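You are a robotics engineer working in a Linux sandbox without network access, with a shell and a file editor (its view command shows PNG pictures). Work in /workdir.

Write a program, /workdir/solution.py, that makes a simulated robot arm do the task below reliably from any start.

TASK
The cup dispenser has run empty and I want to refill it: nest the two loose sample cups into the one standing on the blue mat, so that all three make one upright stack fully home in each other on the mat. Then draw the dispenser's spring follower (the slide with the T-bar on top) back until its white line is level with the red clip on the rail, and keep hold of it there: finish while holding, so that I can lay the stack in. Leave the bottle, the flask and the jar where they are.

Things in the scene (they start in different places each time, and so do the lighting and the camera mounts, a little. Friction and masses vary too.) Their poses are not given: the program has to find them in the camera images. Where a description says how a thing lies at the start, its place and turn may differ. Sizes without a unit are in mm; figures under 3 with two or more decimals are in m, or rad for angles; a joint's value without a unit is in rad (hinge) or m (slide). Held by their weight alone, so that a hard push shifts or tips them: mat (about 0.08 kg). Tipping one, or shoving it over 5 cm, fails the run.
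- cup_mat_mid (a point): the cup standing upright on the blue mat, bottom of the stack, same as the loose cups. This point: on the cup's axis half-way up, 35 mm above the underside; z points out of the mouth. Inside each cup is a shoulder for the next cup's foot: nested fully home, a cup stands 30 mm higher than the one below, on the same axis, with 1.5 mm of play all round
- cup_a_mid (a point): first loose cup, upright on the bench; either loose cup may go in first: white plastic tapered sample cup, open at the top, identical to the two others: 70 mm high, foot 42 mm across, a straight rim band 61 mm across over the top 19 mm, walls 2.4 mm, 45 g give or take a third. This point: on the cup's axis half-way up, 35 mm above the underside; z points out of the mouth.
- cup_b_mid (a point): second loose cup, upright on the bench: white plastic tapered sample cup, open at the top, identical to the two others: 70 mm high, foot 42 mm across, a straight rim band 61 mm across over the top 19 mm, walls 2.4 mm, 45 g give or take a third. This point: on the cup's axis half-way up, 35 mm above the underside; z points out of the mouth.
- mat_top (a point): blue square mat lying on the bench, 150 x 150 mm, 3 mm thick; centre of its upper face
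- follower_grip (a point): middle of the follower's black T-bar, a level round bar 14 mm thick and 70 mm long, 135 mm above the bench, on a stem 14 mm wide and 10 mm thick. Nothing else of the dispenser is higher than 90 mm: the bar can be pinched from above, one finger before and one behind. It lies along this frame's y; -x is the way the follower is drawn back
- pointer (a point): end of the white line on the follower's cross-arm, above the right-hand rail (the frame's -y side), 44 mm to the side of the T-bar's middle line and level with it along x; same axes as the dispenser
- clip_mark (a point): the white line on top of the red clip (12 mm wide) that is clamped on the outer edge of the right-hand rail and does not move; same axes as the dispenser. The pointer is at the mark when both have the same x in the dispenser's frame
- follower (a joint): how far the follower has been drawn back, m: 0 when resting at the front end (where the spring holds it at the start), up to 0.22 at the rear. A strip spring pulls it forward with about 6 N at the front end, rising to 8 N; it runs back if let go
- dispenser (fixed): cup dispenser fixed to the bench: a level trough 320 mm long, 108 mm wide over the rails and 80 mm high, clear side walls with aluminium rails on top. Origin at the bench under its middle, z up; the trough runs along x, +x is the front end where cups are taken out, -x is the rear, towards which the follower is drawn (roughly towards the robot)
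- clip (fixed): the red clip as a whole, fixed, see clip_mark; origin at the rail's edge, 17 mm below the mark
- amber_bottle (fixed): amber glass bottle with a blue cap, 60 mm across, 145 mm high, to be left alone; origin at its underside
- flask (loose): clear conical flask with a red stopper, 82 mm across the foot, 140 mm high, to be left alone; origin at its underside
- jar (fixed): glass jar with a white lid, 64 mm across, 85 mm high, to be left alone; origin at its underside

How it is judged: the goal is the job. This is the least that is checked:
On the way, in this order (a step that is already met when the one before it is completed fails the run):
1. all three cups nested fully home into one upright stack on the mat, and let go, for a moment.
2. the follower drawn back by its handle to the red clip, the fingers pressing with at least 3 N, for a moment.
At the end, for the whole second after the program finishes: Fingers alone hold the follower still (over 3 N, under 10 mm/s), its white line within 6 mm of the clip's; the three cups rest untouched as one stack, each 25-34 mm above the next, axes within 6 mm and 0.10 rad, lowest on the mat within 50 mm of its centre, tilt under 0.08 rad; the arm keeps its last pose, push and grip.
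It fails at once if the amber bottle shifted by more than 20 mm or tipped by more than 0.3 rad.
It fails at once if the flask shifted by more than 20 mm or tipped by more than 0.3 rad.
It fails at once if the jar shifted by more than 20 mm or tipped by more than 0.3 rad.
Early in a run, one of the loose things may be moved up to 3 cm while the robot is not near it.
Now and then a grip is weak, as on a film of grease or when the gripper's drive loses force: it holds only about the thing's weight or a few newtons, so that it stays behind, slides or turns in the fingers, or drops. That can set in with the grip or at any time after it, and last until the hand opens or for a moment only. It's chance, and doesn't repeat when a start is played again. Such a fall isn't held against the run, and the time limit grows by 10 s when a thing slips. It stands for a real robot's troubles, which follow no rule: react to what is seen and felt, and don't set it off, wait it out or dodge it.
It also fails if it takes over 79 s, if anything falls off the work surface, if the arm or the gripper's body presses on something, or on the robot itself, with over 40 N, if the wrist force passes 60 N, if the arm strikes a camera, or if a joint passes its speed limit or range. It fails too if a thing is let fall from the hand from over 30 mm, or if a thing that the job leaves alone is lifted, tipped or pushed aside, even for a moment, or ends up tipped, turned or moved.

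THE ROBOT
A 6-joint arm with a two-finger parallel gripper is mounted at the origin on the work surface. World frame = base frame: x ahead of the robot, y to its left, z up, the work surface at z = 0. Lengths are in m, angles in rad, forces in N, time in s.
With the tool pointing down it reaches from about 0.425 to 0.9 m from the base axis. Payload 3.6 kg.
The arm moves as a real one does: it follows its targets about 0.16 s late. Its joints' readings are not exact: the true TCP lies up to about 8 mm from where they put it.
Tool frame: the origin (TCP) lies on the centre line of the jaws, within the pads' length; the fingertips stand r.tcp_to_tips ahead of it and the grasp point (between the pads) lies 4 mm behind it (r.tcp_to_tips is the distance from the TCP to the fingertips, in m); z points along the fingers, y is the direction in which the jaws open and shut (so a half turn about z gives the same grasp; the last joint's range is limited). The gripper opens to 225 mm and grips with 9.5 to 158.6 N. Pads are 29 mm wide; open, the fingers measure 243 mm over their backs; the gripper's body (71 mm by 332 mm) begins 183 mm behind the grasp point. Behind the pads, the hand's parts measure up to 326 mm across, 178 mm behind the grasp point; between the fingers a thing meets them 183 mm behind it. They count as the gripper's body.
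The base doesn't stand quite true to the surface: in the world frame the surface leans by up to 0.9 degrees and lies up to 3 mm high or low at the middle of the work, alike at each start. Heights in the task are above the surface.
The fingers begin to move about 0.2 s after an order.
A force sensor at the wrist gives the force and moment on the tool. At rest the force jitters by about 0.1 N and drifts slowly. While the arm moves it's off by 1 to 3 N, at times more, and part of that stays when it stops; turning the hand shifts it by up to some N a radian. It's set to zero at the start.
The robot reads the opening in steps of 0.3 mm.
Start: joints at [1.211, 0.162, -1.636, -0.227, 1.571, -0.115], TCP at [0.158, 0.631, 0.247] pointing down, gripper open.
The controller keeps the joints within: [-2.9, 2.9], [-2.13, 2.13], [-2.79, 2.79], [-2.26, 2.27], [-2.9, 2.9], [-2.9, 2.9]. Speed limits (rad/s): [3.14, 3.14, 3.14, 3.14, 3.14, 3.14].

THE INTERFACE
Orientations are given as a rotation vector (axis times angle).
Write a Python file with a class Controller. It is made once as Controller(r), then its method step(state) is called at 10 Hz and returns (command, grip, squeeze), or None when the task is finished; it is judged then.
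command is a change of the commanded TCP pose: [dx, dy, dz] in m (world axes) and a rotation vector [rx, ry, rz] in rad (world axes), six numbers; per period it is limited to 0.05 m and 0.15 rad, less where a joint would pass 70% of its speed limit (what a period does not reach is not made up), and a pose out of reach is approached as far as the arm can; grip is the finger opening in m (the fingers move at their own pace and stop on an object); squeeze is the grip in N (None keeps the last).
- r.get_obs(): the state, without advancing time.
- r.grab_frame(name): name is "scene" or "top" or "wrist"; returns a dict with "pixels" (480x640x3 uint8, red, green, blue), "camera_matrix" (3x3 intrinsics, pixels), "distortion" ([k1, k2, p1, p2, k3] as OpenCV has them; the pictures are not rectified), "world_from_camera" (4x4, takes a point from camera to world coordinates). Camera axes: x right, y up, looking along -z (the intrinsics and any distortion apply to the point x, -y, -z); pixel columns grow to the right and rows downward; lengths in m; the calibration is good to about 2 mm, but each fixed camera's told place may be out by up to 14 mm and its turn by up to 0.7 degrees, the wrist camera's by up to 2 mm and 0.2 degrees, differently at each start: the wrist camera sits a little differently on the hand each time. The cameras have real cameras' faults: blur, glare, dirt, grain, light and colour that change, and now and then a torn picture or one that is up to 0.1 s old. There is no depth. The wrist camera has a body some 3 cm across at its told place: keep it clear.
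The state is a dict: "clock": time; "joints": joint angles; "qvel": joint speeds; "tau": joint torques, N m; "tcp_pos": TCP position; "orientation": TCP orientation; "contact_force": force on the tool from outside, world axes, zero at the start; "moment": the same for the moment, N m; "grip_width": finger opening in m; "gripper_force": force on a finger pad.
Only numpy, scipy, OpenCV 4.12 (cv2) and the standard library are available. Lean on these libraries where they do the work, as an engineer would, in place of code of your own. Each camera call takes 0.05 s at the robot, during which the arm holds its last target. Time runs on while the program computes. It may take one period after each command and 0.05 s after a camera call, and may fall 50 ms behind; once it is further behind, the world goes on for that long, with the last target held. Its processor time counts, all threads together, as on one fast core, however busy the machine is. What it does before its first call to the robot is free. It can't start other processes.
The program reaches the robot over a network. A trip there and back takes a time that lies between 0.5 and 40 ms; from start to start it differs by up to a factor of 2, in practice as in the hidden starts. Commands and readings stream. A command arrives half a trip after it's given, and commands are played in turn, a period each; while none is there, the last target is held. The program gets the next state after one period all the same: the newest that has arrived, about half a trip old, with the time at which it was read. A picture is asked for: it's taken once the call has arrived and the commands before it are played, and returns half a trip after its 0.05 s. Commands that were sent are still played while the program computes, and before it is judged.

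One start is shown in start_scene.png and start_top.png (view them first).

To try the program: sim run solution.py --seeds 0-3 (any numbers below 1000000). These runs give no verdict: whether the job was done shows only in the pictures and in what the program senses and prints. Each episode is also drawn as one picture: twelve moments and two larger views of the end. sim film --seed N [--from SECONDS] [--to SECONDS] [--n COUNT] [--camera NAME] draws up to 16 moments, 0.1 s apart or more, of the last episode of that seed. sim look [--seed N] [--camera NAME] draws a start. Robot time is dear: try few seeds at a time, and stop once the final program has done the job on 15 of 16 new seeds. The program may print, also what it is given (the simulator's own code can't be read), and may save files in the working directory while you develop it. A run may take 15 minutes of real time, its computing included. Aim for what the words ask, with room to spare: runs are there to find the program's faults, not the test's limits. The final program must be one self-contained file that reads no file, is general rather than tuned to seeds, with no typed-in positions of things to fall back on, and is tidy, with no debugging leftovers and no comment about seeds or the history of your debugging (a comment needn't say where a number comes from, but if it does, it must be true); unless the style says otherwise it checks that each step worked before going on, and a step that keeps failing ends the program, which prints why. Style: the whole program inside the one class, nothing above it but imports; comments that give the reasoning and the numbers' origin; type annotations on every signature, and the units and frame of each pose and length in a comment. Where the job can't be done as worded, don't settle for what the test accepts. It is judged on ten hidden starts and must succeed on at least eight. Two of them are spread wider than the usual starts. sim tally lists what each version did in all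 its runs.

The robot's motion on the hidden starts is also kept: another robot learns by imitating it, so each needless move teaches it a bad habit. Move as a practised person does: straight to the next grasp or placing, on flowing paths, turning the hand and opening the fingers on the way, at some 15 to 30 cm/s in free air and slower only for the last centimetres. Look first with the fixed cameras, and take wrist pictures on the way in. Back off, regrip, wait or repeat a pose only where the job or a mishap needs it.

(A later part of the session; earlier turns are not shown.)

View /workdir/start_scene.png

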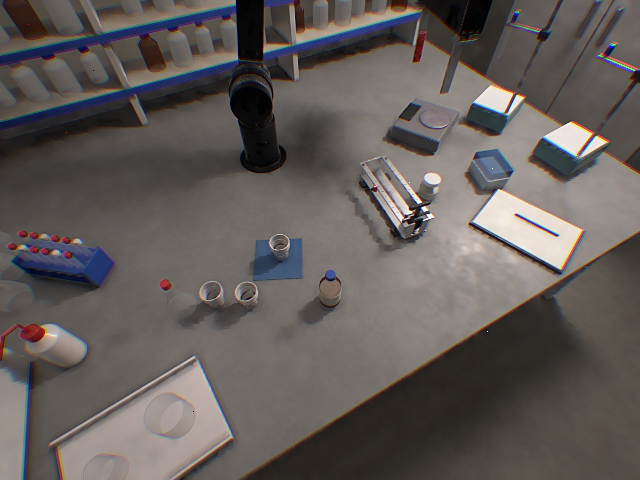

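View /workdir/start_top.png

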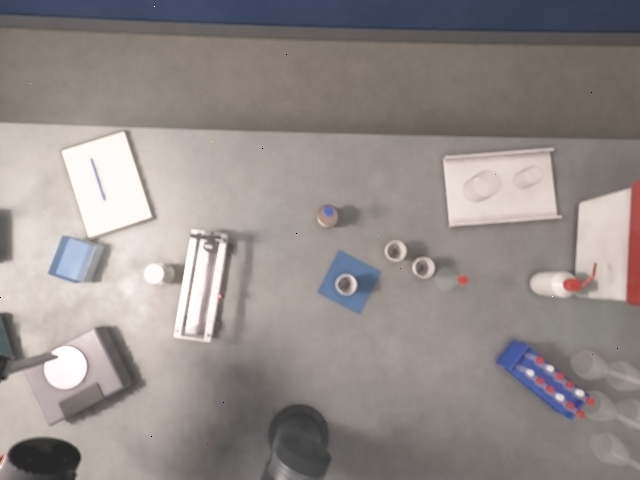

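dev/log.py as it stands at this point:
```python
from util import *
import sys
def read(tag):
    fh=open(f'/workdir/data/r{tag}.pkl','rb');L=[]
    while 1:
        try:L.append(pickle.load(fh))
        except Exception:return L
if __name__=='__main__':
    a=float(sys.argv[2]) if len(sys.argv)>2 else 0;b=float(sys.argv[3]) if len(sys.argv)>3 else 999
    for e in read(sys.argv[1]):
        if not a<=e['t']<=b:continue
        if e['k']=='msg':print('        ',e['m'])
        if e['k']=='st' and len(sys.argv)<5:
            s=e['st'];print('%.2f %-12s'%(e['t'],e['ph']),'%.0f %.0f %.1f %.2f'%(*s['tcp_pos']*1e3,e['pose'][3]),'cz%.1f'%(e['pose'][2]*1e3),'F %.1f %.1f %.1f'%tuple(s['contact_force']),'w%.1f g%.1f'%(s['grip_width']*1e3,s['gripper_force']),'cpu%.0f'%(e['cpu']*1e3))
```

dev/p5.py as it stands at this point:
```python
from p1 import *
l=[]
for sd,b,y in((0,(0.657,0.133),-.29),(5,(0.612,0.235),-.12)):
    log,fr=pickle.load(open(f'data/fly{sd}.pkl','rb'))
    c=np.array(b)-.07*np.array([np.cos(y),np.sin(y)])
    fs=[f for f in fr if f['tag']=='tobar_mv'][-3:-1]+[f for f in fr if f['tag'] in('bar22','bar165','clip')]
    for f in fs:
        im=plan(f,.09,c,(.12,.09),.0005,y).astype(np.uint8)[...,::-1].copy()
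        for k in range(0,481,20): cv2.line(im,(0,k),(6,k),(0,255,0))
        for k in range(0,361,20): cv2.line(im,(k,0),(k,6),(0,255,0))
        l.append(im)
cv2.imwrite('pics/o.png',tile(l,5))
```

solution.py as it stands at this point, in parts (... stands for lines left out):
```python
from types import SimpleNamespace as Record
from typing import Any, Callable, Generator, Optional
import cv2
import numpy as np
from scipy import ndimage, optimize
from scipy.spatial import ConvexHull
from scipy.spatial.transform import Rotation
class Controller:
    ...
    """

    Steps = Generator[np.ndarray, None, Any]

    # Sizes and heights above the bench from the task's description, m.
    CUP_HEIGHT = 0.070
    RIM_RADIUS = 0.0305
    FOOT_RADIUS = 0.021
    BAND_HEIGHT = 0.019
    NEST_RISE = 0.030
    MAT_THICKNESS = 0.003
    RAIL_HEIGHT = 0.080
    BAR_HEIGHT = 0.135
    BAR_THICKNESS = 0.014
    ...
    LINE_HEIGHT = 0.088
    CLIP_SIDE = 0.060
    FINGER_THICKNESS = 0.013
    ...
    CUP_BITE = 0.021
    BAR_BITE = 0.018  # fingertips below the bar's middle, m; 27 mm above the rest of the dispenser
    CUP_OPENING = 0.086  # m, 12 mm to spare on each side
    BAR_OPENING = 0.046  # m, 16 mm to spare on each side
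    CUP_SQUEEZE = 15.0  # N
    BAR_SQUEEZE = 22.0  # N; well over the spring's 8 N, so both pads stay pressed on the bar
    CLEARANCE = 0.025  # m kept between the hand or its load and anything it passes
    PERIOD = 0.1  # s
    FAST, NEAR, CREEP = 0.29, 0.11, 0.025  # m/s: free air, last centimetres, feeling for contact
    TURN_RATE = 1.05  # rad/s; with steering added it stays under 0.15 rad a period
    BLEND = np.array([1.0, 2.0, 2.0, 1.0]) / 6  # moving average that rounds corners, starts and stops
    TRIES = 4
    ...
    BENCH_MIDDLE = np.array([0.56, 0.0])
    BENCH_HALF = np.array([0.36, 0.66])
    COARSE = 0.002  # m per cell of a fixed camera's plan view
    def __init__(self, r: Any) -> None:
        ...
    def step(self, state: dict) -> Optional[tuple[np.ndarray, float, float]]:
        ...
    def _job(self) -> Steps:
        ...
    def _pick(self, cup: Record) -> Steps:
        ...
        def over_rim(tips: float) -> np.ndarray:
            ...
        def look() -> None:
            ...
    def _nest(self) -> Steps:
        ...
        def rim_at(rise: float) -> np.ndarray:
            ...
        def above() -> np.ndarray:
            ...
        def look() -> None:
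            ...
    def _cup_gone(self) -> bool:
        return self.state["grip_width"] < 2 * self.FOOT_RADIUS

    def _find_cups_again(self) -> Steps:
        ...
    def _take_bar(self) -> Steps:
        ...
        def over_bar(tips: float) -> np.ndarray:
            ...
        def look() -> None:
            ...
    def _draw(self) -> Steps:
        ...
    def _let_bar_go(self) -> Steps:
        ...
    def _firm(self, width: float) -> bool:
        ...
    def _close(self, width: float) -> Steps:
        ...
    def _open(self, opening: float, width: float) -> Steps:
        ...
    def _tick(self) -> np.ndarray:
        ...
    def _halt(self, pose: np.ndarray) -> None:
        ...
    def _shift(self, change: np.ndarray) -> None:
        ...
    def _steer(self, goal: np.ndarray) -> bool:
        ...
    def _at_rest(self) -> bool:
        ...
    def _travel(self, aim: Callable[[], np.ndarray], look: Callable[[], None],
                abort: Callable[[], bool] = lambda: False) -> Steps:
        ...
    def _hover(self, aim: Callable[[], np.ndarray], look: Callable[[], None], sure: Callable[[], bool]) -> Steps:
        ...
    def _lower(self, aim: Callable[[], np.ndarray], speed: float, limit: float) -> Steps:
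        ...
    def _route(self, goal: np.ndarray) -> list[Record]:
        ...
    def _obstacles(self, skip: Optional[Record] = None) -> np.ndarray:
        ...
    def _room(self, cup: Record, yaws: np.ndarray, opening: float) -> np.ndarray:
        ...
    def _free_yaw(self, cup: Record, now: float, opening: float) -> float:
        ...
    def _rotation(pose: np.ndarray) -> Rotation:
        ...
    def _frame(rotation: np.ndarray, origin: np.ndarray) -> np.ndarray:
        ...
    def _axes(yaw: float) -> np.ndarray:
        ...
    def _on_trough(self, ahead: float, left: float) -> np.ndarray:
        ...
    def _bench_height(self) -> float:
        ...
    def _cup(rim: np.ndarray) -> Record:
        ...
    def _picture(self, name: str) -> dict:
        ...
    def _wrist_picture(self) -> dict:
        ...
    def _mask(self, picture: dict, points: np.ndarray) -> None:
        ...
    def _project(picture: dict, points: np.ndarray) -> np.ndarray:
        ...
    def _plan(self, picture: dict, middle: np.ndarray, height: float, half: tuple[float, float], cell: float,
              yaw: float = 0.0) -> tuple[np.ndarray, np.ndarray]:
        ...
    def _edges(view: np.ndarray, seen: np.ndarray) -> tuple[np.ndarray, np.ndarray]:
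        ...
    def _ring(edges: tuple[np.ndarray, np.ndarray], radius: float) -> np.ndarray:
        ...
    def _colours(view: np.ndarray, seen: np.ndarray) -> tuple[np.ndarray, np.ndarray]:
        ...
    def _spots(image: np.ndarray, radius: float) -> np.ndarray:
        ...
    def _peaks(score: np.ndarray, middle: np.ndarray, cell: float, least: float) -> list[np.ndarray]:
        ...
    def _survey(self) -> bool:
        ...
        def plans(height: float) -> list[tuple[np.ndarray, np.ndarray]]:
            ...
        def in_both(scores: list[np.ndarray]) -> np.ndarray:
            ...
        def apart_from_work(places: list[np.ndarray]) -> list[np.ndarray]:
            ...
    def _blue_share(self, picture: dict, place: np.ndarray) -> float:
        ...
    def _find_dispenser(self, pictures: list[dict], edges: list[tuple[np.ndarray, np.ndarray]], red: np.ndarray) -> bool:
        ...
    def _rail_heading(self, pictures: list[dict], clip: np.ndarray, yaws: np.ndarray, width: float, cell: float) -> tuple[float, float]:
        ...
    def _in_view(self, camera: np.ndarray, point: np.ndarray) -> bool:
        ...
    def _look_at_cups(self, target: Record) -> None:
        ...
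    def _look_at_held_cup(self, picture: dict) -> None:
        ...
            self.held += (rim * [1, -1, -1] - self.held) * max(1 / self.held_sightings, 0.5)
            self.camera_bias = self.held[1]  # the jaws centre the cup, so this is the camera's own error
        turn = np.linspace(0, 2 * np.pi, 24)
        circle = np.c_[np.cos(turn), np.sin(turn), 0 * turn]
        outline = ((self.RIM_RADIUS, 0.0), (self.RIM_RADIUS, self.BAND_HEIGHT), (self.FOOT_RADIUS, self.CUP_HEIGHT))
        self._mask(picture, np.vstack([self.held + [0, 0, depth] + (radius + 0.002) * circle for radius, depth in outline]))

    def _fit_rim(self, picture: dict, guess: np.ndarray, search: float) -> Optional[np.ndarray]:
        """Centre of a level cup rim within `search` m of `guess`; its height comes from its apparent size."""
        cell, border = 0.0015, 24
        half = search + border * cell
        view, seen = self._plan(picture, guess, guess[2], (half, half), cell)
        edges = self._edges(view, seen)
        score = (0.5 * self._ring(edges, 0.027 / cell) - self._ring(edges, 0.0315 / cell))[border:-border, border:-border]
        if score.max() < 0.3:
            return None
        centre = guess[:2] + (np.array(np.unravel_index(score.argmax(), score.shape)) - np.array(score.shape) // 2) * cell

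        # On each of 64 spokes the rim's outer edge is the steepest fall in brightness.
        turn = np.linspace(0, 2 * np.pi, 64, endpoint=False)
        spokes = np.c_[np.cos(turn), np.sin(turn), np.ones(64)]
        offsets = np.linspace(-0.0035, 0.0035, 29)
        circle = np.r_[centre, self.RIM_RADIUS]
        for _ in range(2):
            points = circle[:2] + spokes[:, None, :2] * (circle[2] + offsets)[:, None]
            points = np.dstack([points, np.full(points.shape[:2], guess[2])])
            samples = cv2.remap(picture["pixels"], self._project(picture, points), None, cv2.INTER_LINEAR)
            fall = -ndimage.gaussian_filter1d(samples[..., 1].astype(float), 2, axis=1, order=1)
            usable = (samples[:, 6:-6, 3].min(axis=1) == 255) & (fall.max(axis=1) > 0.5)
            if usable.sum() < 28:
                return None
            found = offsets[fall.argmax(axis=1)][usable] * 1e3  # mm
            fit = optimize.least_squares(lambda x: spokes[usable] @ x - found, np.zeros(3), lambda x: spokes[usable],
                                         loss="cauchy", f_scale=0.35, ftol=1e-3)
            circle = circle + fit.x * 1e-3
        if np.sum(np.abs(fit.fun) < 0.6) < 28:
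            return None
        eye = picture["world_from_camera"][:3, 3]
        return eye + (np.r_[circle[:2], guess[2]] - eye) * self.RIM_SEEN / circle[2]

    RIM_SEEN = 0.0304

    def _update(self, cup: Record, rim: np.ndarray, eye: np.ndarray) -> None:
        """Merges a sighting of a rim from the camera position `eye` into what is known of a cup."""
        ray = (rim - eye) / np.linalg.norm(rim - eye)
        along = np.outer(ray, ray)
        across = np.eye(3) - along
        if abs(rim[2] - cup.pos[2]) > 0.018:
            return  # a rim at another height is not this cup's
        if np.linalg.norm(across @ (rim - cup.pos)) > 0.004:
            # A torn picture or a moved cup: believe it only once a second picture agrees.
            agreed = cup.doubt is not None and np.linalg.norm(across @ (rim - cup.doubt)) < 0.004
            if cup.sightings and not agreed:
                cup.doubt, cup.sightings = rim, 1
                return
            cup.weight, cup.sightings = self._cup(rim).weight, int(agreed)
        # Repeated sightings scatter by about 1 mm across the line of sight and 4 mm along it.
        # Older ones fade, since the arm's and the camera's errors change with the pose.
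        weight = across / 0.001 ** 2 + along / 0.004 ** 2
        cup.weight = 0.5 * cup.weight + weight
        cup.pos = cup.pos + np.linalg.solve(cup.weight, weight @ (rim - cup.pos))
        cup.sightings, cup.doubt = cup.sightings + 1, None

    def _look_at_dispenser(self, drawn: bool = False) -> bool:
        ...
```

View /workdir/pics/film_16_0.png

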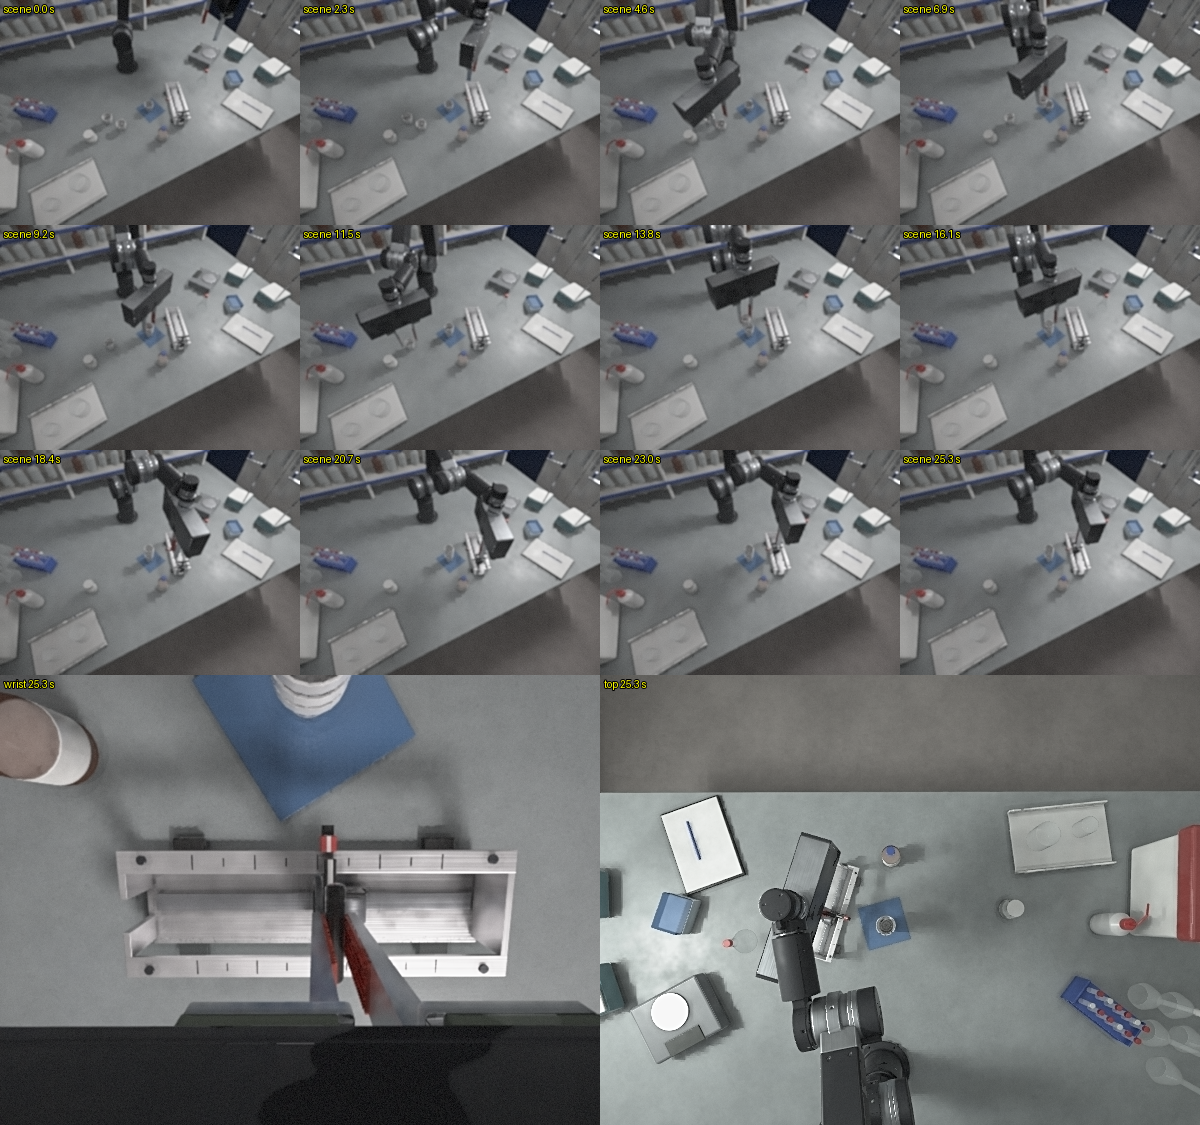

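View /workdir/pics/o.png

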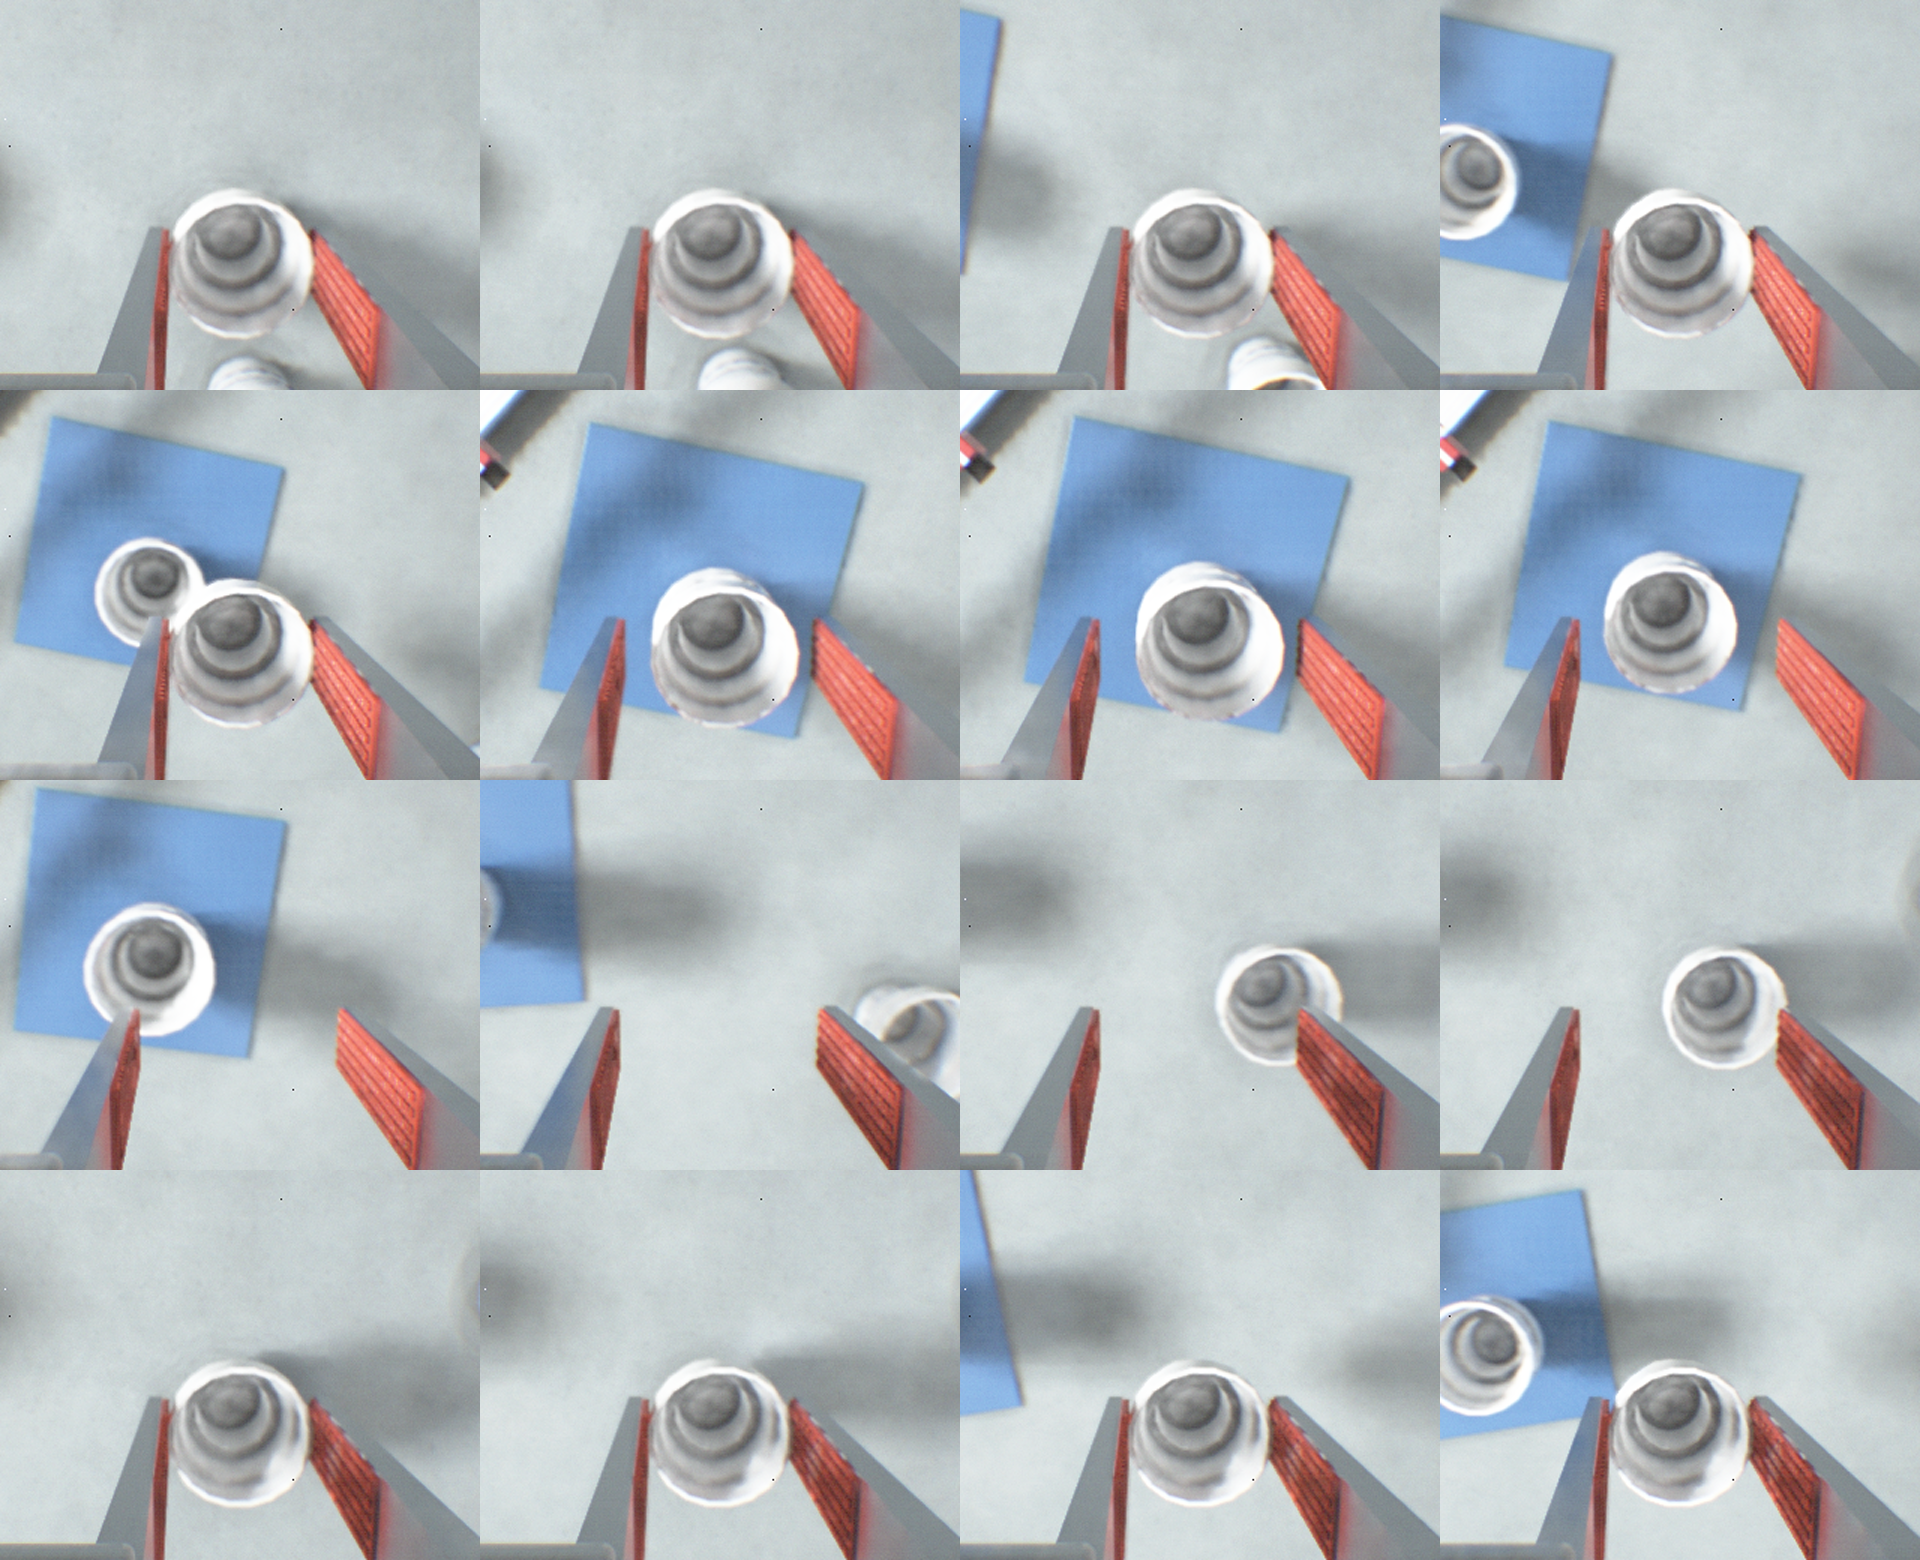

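```bash
cd /workdir; python3 - <<'E'
s=open('solution.py').read()
a=s.index("    def _fit_rim");b=s.index("    def _update")
s=s[:a]+'''    def _fit_rim(self, picture: dict, guess: np.ndarray, search: float) -> Optional[np.ndarray]:
        """Centre of a level cup rim within `search` m of `guess`; its height comes from its apparent size.

        The rim has a sharp outline only where it hides something: its inner edge on the side near
        the camera, its outer edge elsewhere.
        """
        eye = picture["world_from_camera"][:3, 3]
        slant = (eye - guess)[:2] / (eye - guess)[2]
        turn = np.linspace(0, 2 * np.pi, 64, endpoint=False)
        spokes = np.c_[np.cos(turn), np.sin(turn)]
        near = spokes @ slant > 0.08
        radii = self.RIM_RADIUS - self.CUP_WALL * near
        rising = np.where(near, 1.0, -1.0)  # the sign of the change in brightness outwards

        cell, border = 0.0015, 24
        edges = self._edges(*self._plan(picture, guess, guess[2], (search + border * cell,) * 2, cell))
        pattern = np.zeros((2 * border + 1, 2 * border + 1, 2), np.float32)
        pattern[tuple(np.round(border + spokes * radii[:, None] / cell).astype(int).T)] = spokes * rising[:, None] / 64
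        score = cv2.matchTemplate(np.dstack(edges), pattern, cv2.TM_CCORR)
        if score.max() < 0.25:
            return None
        centre = guess[:2] + (np.array(np.unravel_index(score.argmax(), score.shape)) - np.array(score.shape) // 2) * cell

        # Fit centre and growth in radius to the steepest change on each spoke.
        circle = np.r_[centre, 0.0]
        for reach in (0.003, 0.002):
            offsets = np.arange(-reach, reach + 1e-6, 0.0002)
            points = circle[:2] + spokes[:, None] * (radii[:, None] + circle[2] + offsets)[..., None]
            points = np.dstack([points, np.full(points.shape[:2], guess[2])])
            samples = cv2.remap(picture["pixels"], self._project(picture, points), None, cv2.INTER_CUBIC)
            change = ndimage.gaussian_filter1d(samples[..., 1] * rising[:, None], 2, axis=1, order=1)
            steepest = change.argmax(axis=1)
            usable = (samples[np.arange(64), steepest, 3] == 255) & (change.max(axis=1) > 0.5)
            if usable.sum() < 26:
                return None
            model, found = np.c_[spokes, np.ones(64)][usable], offsets[steepest][usable] * 1e3  # mm
            fit = optimize.least_squares(lambda x: model @ x - found, np.zeros(3), lambda x: model,
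                                         loss="cauchy", f_scale=0.35, ftol=1e-3)
            circle += fit.x * 1e-3
        good = model[np.abs(fit.fun) < 0.6]
        # A short arc fixes neither centre nor size: the edge points must lie well around the circle.
        self.dbg = (score.max(), len(good), np.linalg.eigvalsh(good.T @ good)[0])
        if len(good) < 26 or np.linalg.eigvalsh(good.T @ good)[0] < 3:
            return None
        return eye + (np.r_[circle[:2], guess[2]] - eye) * self.RIM_RADIUS / (self.RIM_RADIUS + circle[2])

'''+s[b:]
s=s.replace("    FOOT_RADIUS","    CUP_WALL = 0.0024\n    FOOT_RADIUS",1)
open('solution.py','w').write(s)
E
cat > dev/t1.py <<'E'
from log import *
sys.path.insert(0,'/workdir')
from solution import Controller
from scipy.spatial.transform import Rotation as Ro
def mk(f0,st0):
    class R:
        tcp_to_tips=.008
        def grab_frame(s,n):return s.f
        def get_obs(s):return {'grip_width':s.w}
    c=Controller(R());c.tool_from_camera=np.linalg.inv(c._frame(Ro.from_rotvec(st0['orientation']).as_matrix(),st0['tcp_pos']))@f0['world_from_camera'];return c
def pic(c,f,w): c.r.f=f;c.r.w=w;return c._wrist_picture()
def show(tag,c,o): print('%-10s'%tag,None if o is None else (o*1e3).round(1),np.round(getattr(c,'dbg',0),2));c.dbg=0
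if __name__=='__main__':
 for sd,ps in((0,[(0.47,-0.012,.073),(0.534,-0.233,.07)]),(5,[(0.543,-0.013,.073),(0.553,-0.233,.07)])):
  log,fr=pickle.load(open(f'data/fly{sd}.pkl','rb'));d=load(sd);c=mk(d['wrist'][0],d['state'])
  for p in ps:
    p=np.array(p);print()
    for f in fr:
        if c._in_view(f['world_from_camera'],p): show(f['tag'],c,c._fit_rim(pic(c,f,f['st']['grip_width']),p,.048))
 L=read('48313');d=load(0);c=mk(d['wrist'][0],d['state']);up=np.diag([1.,-1,-1,1])
 for e in L:
    if e['k']=='frame' and(5.4<e['t']<7.1 or 12<e['t']<13.8):
        show('%.1f'%e['t'],c,c._fit_rim(dict(pic(c,e['f'],.0603),world_from_camera=up@c.tool_from_camera),np.array([0,0,.013]),.012))
 for e in L:
    if e['k']=='frame' and(8.9<e['t']<10.3 or 15.7<e['t']<15.9):
        show('%.1f'%e['t'],c,c._fit_rim(pic(c,e['f'],.084),np.array([.474,-.012,.103+.03*(e['t']>15)]),.02))
E
python3 dev/t1.py
```

```text

tomat_mv   [471.1 -17.5  60.4] [ 0.86 54.   24.62]
tomat_mv   [471.1 -12.9  64.3] [ 0.82 57.   24.32]
tomat_mv   [470.9 -11.   66.5] [ 0.8  59.   28.36]
mat22      [470.9 -10.7  66.5] [ 0.79 51.   18.17]
down_mv    [470.9 -10.7  66.6] [ 0.79 57.   25.07]
down_mv    [470.8 -10.8  66.1] [ 0.76 54.   22.71]
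down_mv    [470.9 -11.1  66.3] [ 0.77 55.   22.56]
down_mv    [470.9 -11.6  65.9] [ 0.72 53.   22.92]
down_mv    [470.8 -11.6  65.2] [ 0.69 54.   22.26]
mat12      [470.7 -11.7  64.7] [ 0.68 50.   19.14]
mat12      [470.7 -11.7  64.7] [ 0.68 50.   16.82]
mat12y     [473.1  -8.8  66.9] [ 0.67 54.   25.78]
mat12y     [472.8 -13.7  66.6] [ 0.82 61.   29.71]
toa_mv     [472.8 -13.7  66.6] [ 0.81 60.   29.3 ]
toa_mv     [472.8 -13.6  66.8] [ 0.82 59.   28.01]
toa_mv     [472.6 -13.4  66.8] [ 0.79 52.   20.49]
toa_mv     [472.2 -12.3  69. ] [ 0.64 43.   14.81]
toa_mv     [471.9 -11.1  69. ] [ 0.71 54.   22.5 ]
toa_mv     [471.8 -10.3  70.3] [ 0.73 55.   23.71]
toa_mv     [471.5  -9.5  70.7] [ 0.72 58.   26.62]
toa_mv     [471.3  -8.6  69.9] [ 0.49 38.    6.79]
tobar_mv   [471.5  -7.7  69.7] [ 0.73 52.   21.72]
tobar_mv   [470.9  -7.   68.1] [ 0.49 36.    7.1 ]
tobar_mv   [470.2  -8.7  66. ] [ 0.69 39.   13.2 ]
tobar_mv   [469.6  -9.6  63.4] [ 0.72 50.   19.96]

mat22      [ 534.1 -232.5   61. ] [ 0.86 62.   30.02]
down_mv    [ 534.1 -232.2   61.8] [ 0.85 63.   30.97]
down_mv    [ 534.  -232.8   60.6] [ 0.86 64.   32.  ]
toa_mv     [ 535.3 -235.2   60.3] [ 0.43 36.    3.68]
toa_mv     [ 534.8 -233.3   62.3] [ 0.41 33.    3.15]
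toa_mv     [ 534.7 -231.5   65.7] [ 0.6 45.  17.5]
toa_mv     [ 534.2 -230.6   64.9] [ 0.71 54.   21.49]
toa_mv     [ 534.3 -230.4   65.3] [ 0.71 55.   23.08]
a12        [ 534.2 -230.4   65.3] [ 0.72 55.   22.65]
a09        [ 534.4 -230.8   65.6] [ 0.65 52.   23.11]
tobar_mv   [ 534.3 -229.2   65.7] [ 0.79 52.   21.45]
tobar_mv   [ 534.3 -229.3   66.6] [ 0.78 56.   24.65]
tobar_mv   [ 533.9 -229.6   65.7] [ 0.64 47.   22.54]
tobar_mv   [ 533.2 -230.1   62.8] [ 0.73 47.   16.1 ]
tobar_mv   [ 532.  -230.    60.5] [ 0.72 38.    8.78]

tomat_mv   [541.6 -11.8  60.6] [ 0.77 49.   22.42]
tomat_mv   [541.2  -7.   65.4] [ 0.9 62.  30. ]
tomat_mv   [540.9  -5.9  65.3] [ 0.88 63.   30.97]
mat22      [540.9  -5.6  65.3] [ 0.9  63.   30.97]
down_mv    [541.   -5.6  65.9] [ 0.9  59.   27.87]
down_mv    [540.9  -5.7  65.4] [ 0.9 64.  32. ]
down_mv    [541.1  -6.   65.9] [ 0.9  63.   30.97]
down_mv    [541.2  -6.3  66.1] [ 0.86 62.   30.53]
down_mv    [541.1  -6.4  64.2] [ 0.84 60.   28.06]
mat12      [541.2  -6.5  65.6] [ 0.85 59.   26.39]
mat12      [541.3  -6.5  65.9] [ 0.85 61.   28.74]
mat12y     [540.   -5.8  65.3] [ 0.74 58.   25.1 ]
mat12y     [541.7  -5.7  66.2] [ 0.88 61.   29.51]
toa_mv     [541.7  -5.7  66.2] [ 0.87 62.   30.53]
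toa_mv     [541.8  -5.7  65.8] [ 0.88 61.   28.74]
toa_mv     [542.   -5.4  66.6] [ 0.8  61.   29.63]
toa_mv     [542.4  -5.1  67.7] [ 0.79 62.   29.88]
toa_mv     [542.3  -4.4  67. ] [ 0.78 58.   26.27]
toa_mv     [542.3  -3.6  67. ] [ 0.77 55.   24.85]
toa_mv     [542.6  -3.3  67.8] [ 0.76 59.   26.34]
toa_mv     [542.7  -3.1  68.3] [ 0.76 60.   27.6 ]
toa_mv     [542.8  -3.1  68.4] [ 0.76 59.   26.34]
a12        [542.7  -2.8  67.9] [ 0.74 61.   28.81]
tobar_mv   [542.6  -2.   67. ] [ 0.79 57.   25.6 ]
tobar_mv   [542.3  -2.2  66.8] [ 0.79 57.   23.91]
tobar_mv   [541.6  -2.9  66.3] [ 0.73 45.   15.63]
tobar_mv   None [ 0.36 25.    2.93]
tobar_mv   [540.1  -6.   71.1] [ 0.64 30.   12.52]
tobar_mv   [537.5  -7.1  62.8] [ 0.84 48.   18.96]

tomat_mv   [ 551.1 -230.7   61. ] [ 0.8 64.  32. ]
mat22      [ 551.3 -229.9   62. ] [ 0.82 64.   32.  ]
down_mv    [ 551.5 -229.4   63. ] [ 0.82 64.   32.  ]
down_mv    [ 551.3 -230.1   61.9] [ 0.81 64.   32.  ]
toa_mv     [ 553.1 -228.5   63.7] [ 0.39 38.    8.86]
toa_mv     [ 553.1 -228.2   64.1] [ 0.65 51.   16.36]
toa_mv     [ 553.2 -228.    64.3] [ 0.84 61.   29.86]
toa_mv     [ 553.4 -227.8   64.8] [ 0.84 59.   27.05]
a12        [ 553.3 -227.8   64.5] [ 0.84 56.   23.61]
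a09        [ 551.7 -229.6   55.6] [ 0.51 47.   17.01]
tobar_mv   [ 553.3 -226.9   64.5] [ 0.89 63.   30.97]
tobar_mv   [ 553.  -227.2   64.2] [ 0.89 62.   30.63]
tobar_mv   [ 552.  -228.1   62.8] [ 0.75 53.   22.26]
tobar_mv   [ 550.4 -229.8   60.3] [ 0.86 44.   17.4 ]
5.5        [-2.  -0.5  8.5] [ 0.26 32.    6.79]
5.9        [-2.3 -0.4  7.7] [ 0.27 33.    6.69]
6.2        [-2.2 -0.5  7.8] [ 0.26 33.    6.97]
6.6        None 0
7.0        None 0
12.3       [-2.6 -0.5  5.8] [ 0.33 40.   11.42]
12.6       [-2.6 -0.5  5.8] [ 0.32 41.   11.68]
13.0       [-2.6 -0.5  5.4] [ 0.28 40.   11.38]
13.4       [-2.5 -0.5  5.7] [ 0.29 39.   10.33]
13.7       [-2.6 -0.4  5.2] [ 0.28 39.   10.75]
8.9        [473.3 -13.   96.7] [ 0.28 53.   23.13]
9.2        [473.2 -13.   96.4] [ 0.25 42.   15.62]
9.6        [473.  -12.6  95.6] [ 0.47 52.   25.18]
9.9        [472.6 -11.4  97.8] [ 0.54 36.   13.74]
10.3       [473.8  -8.9 100. ] [ 0.7  59.   26.52]
15.8       [472.  -12.2 126.9] [ 0.37 49.   19.53]
```

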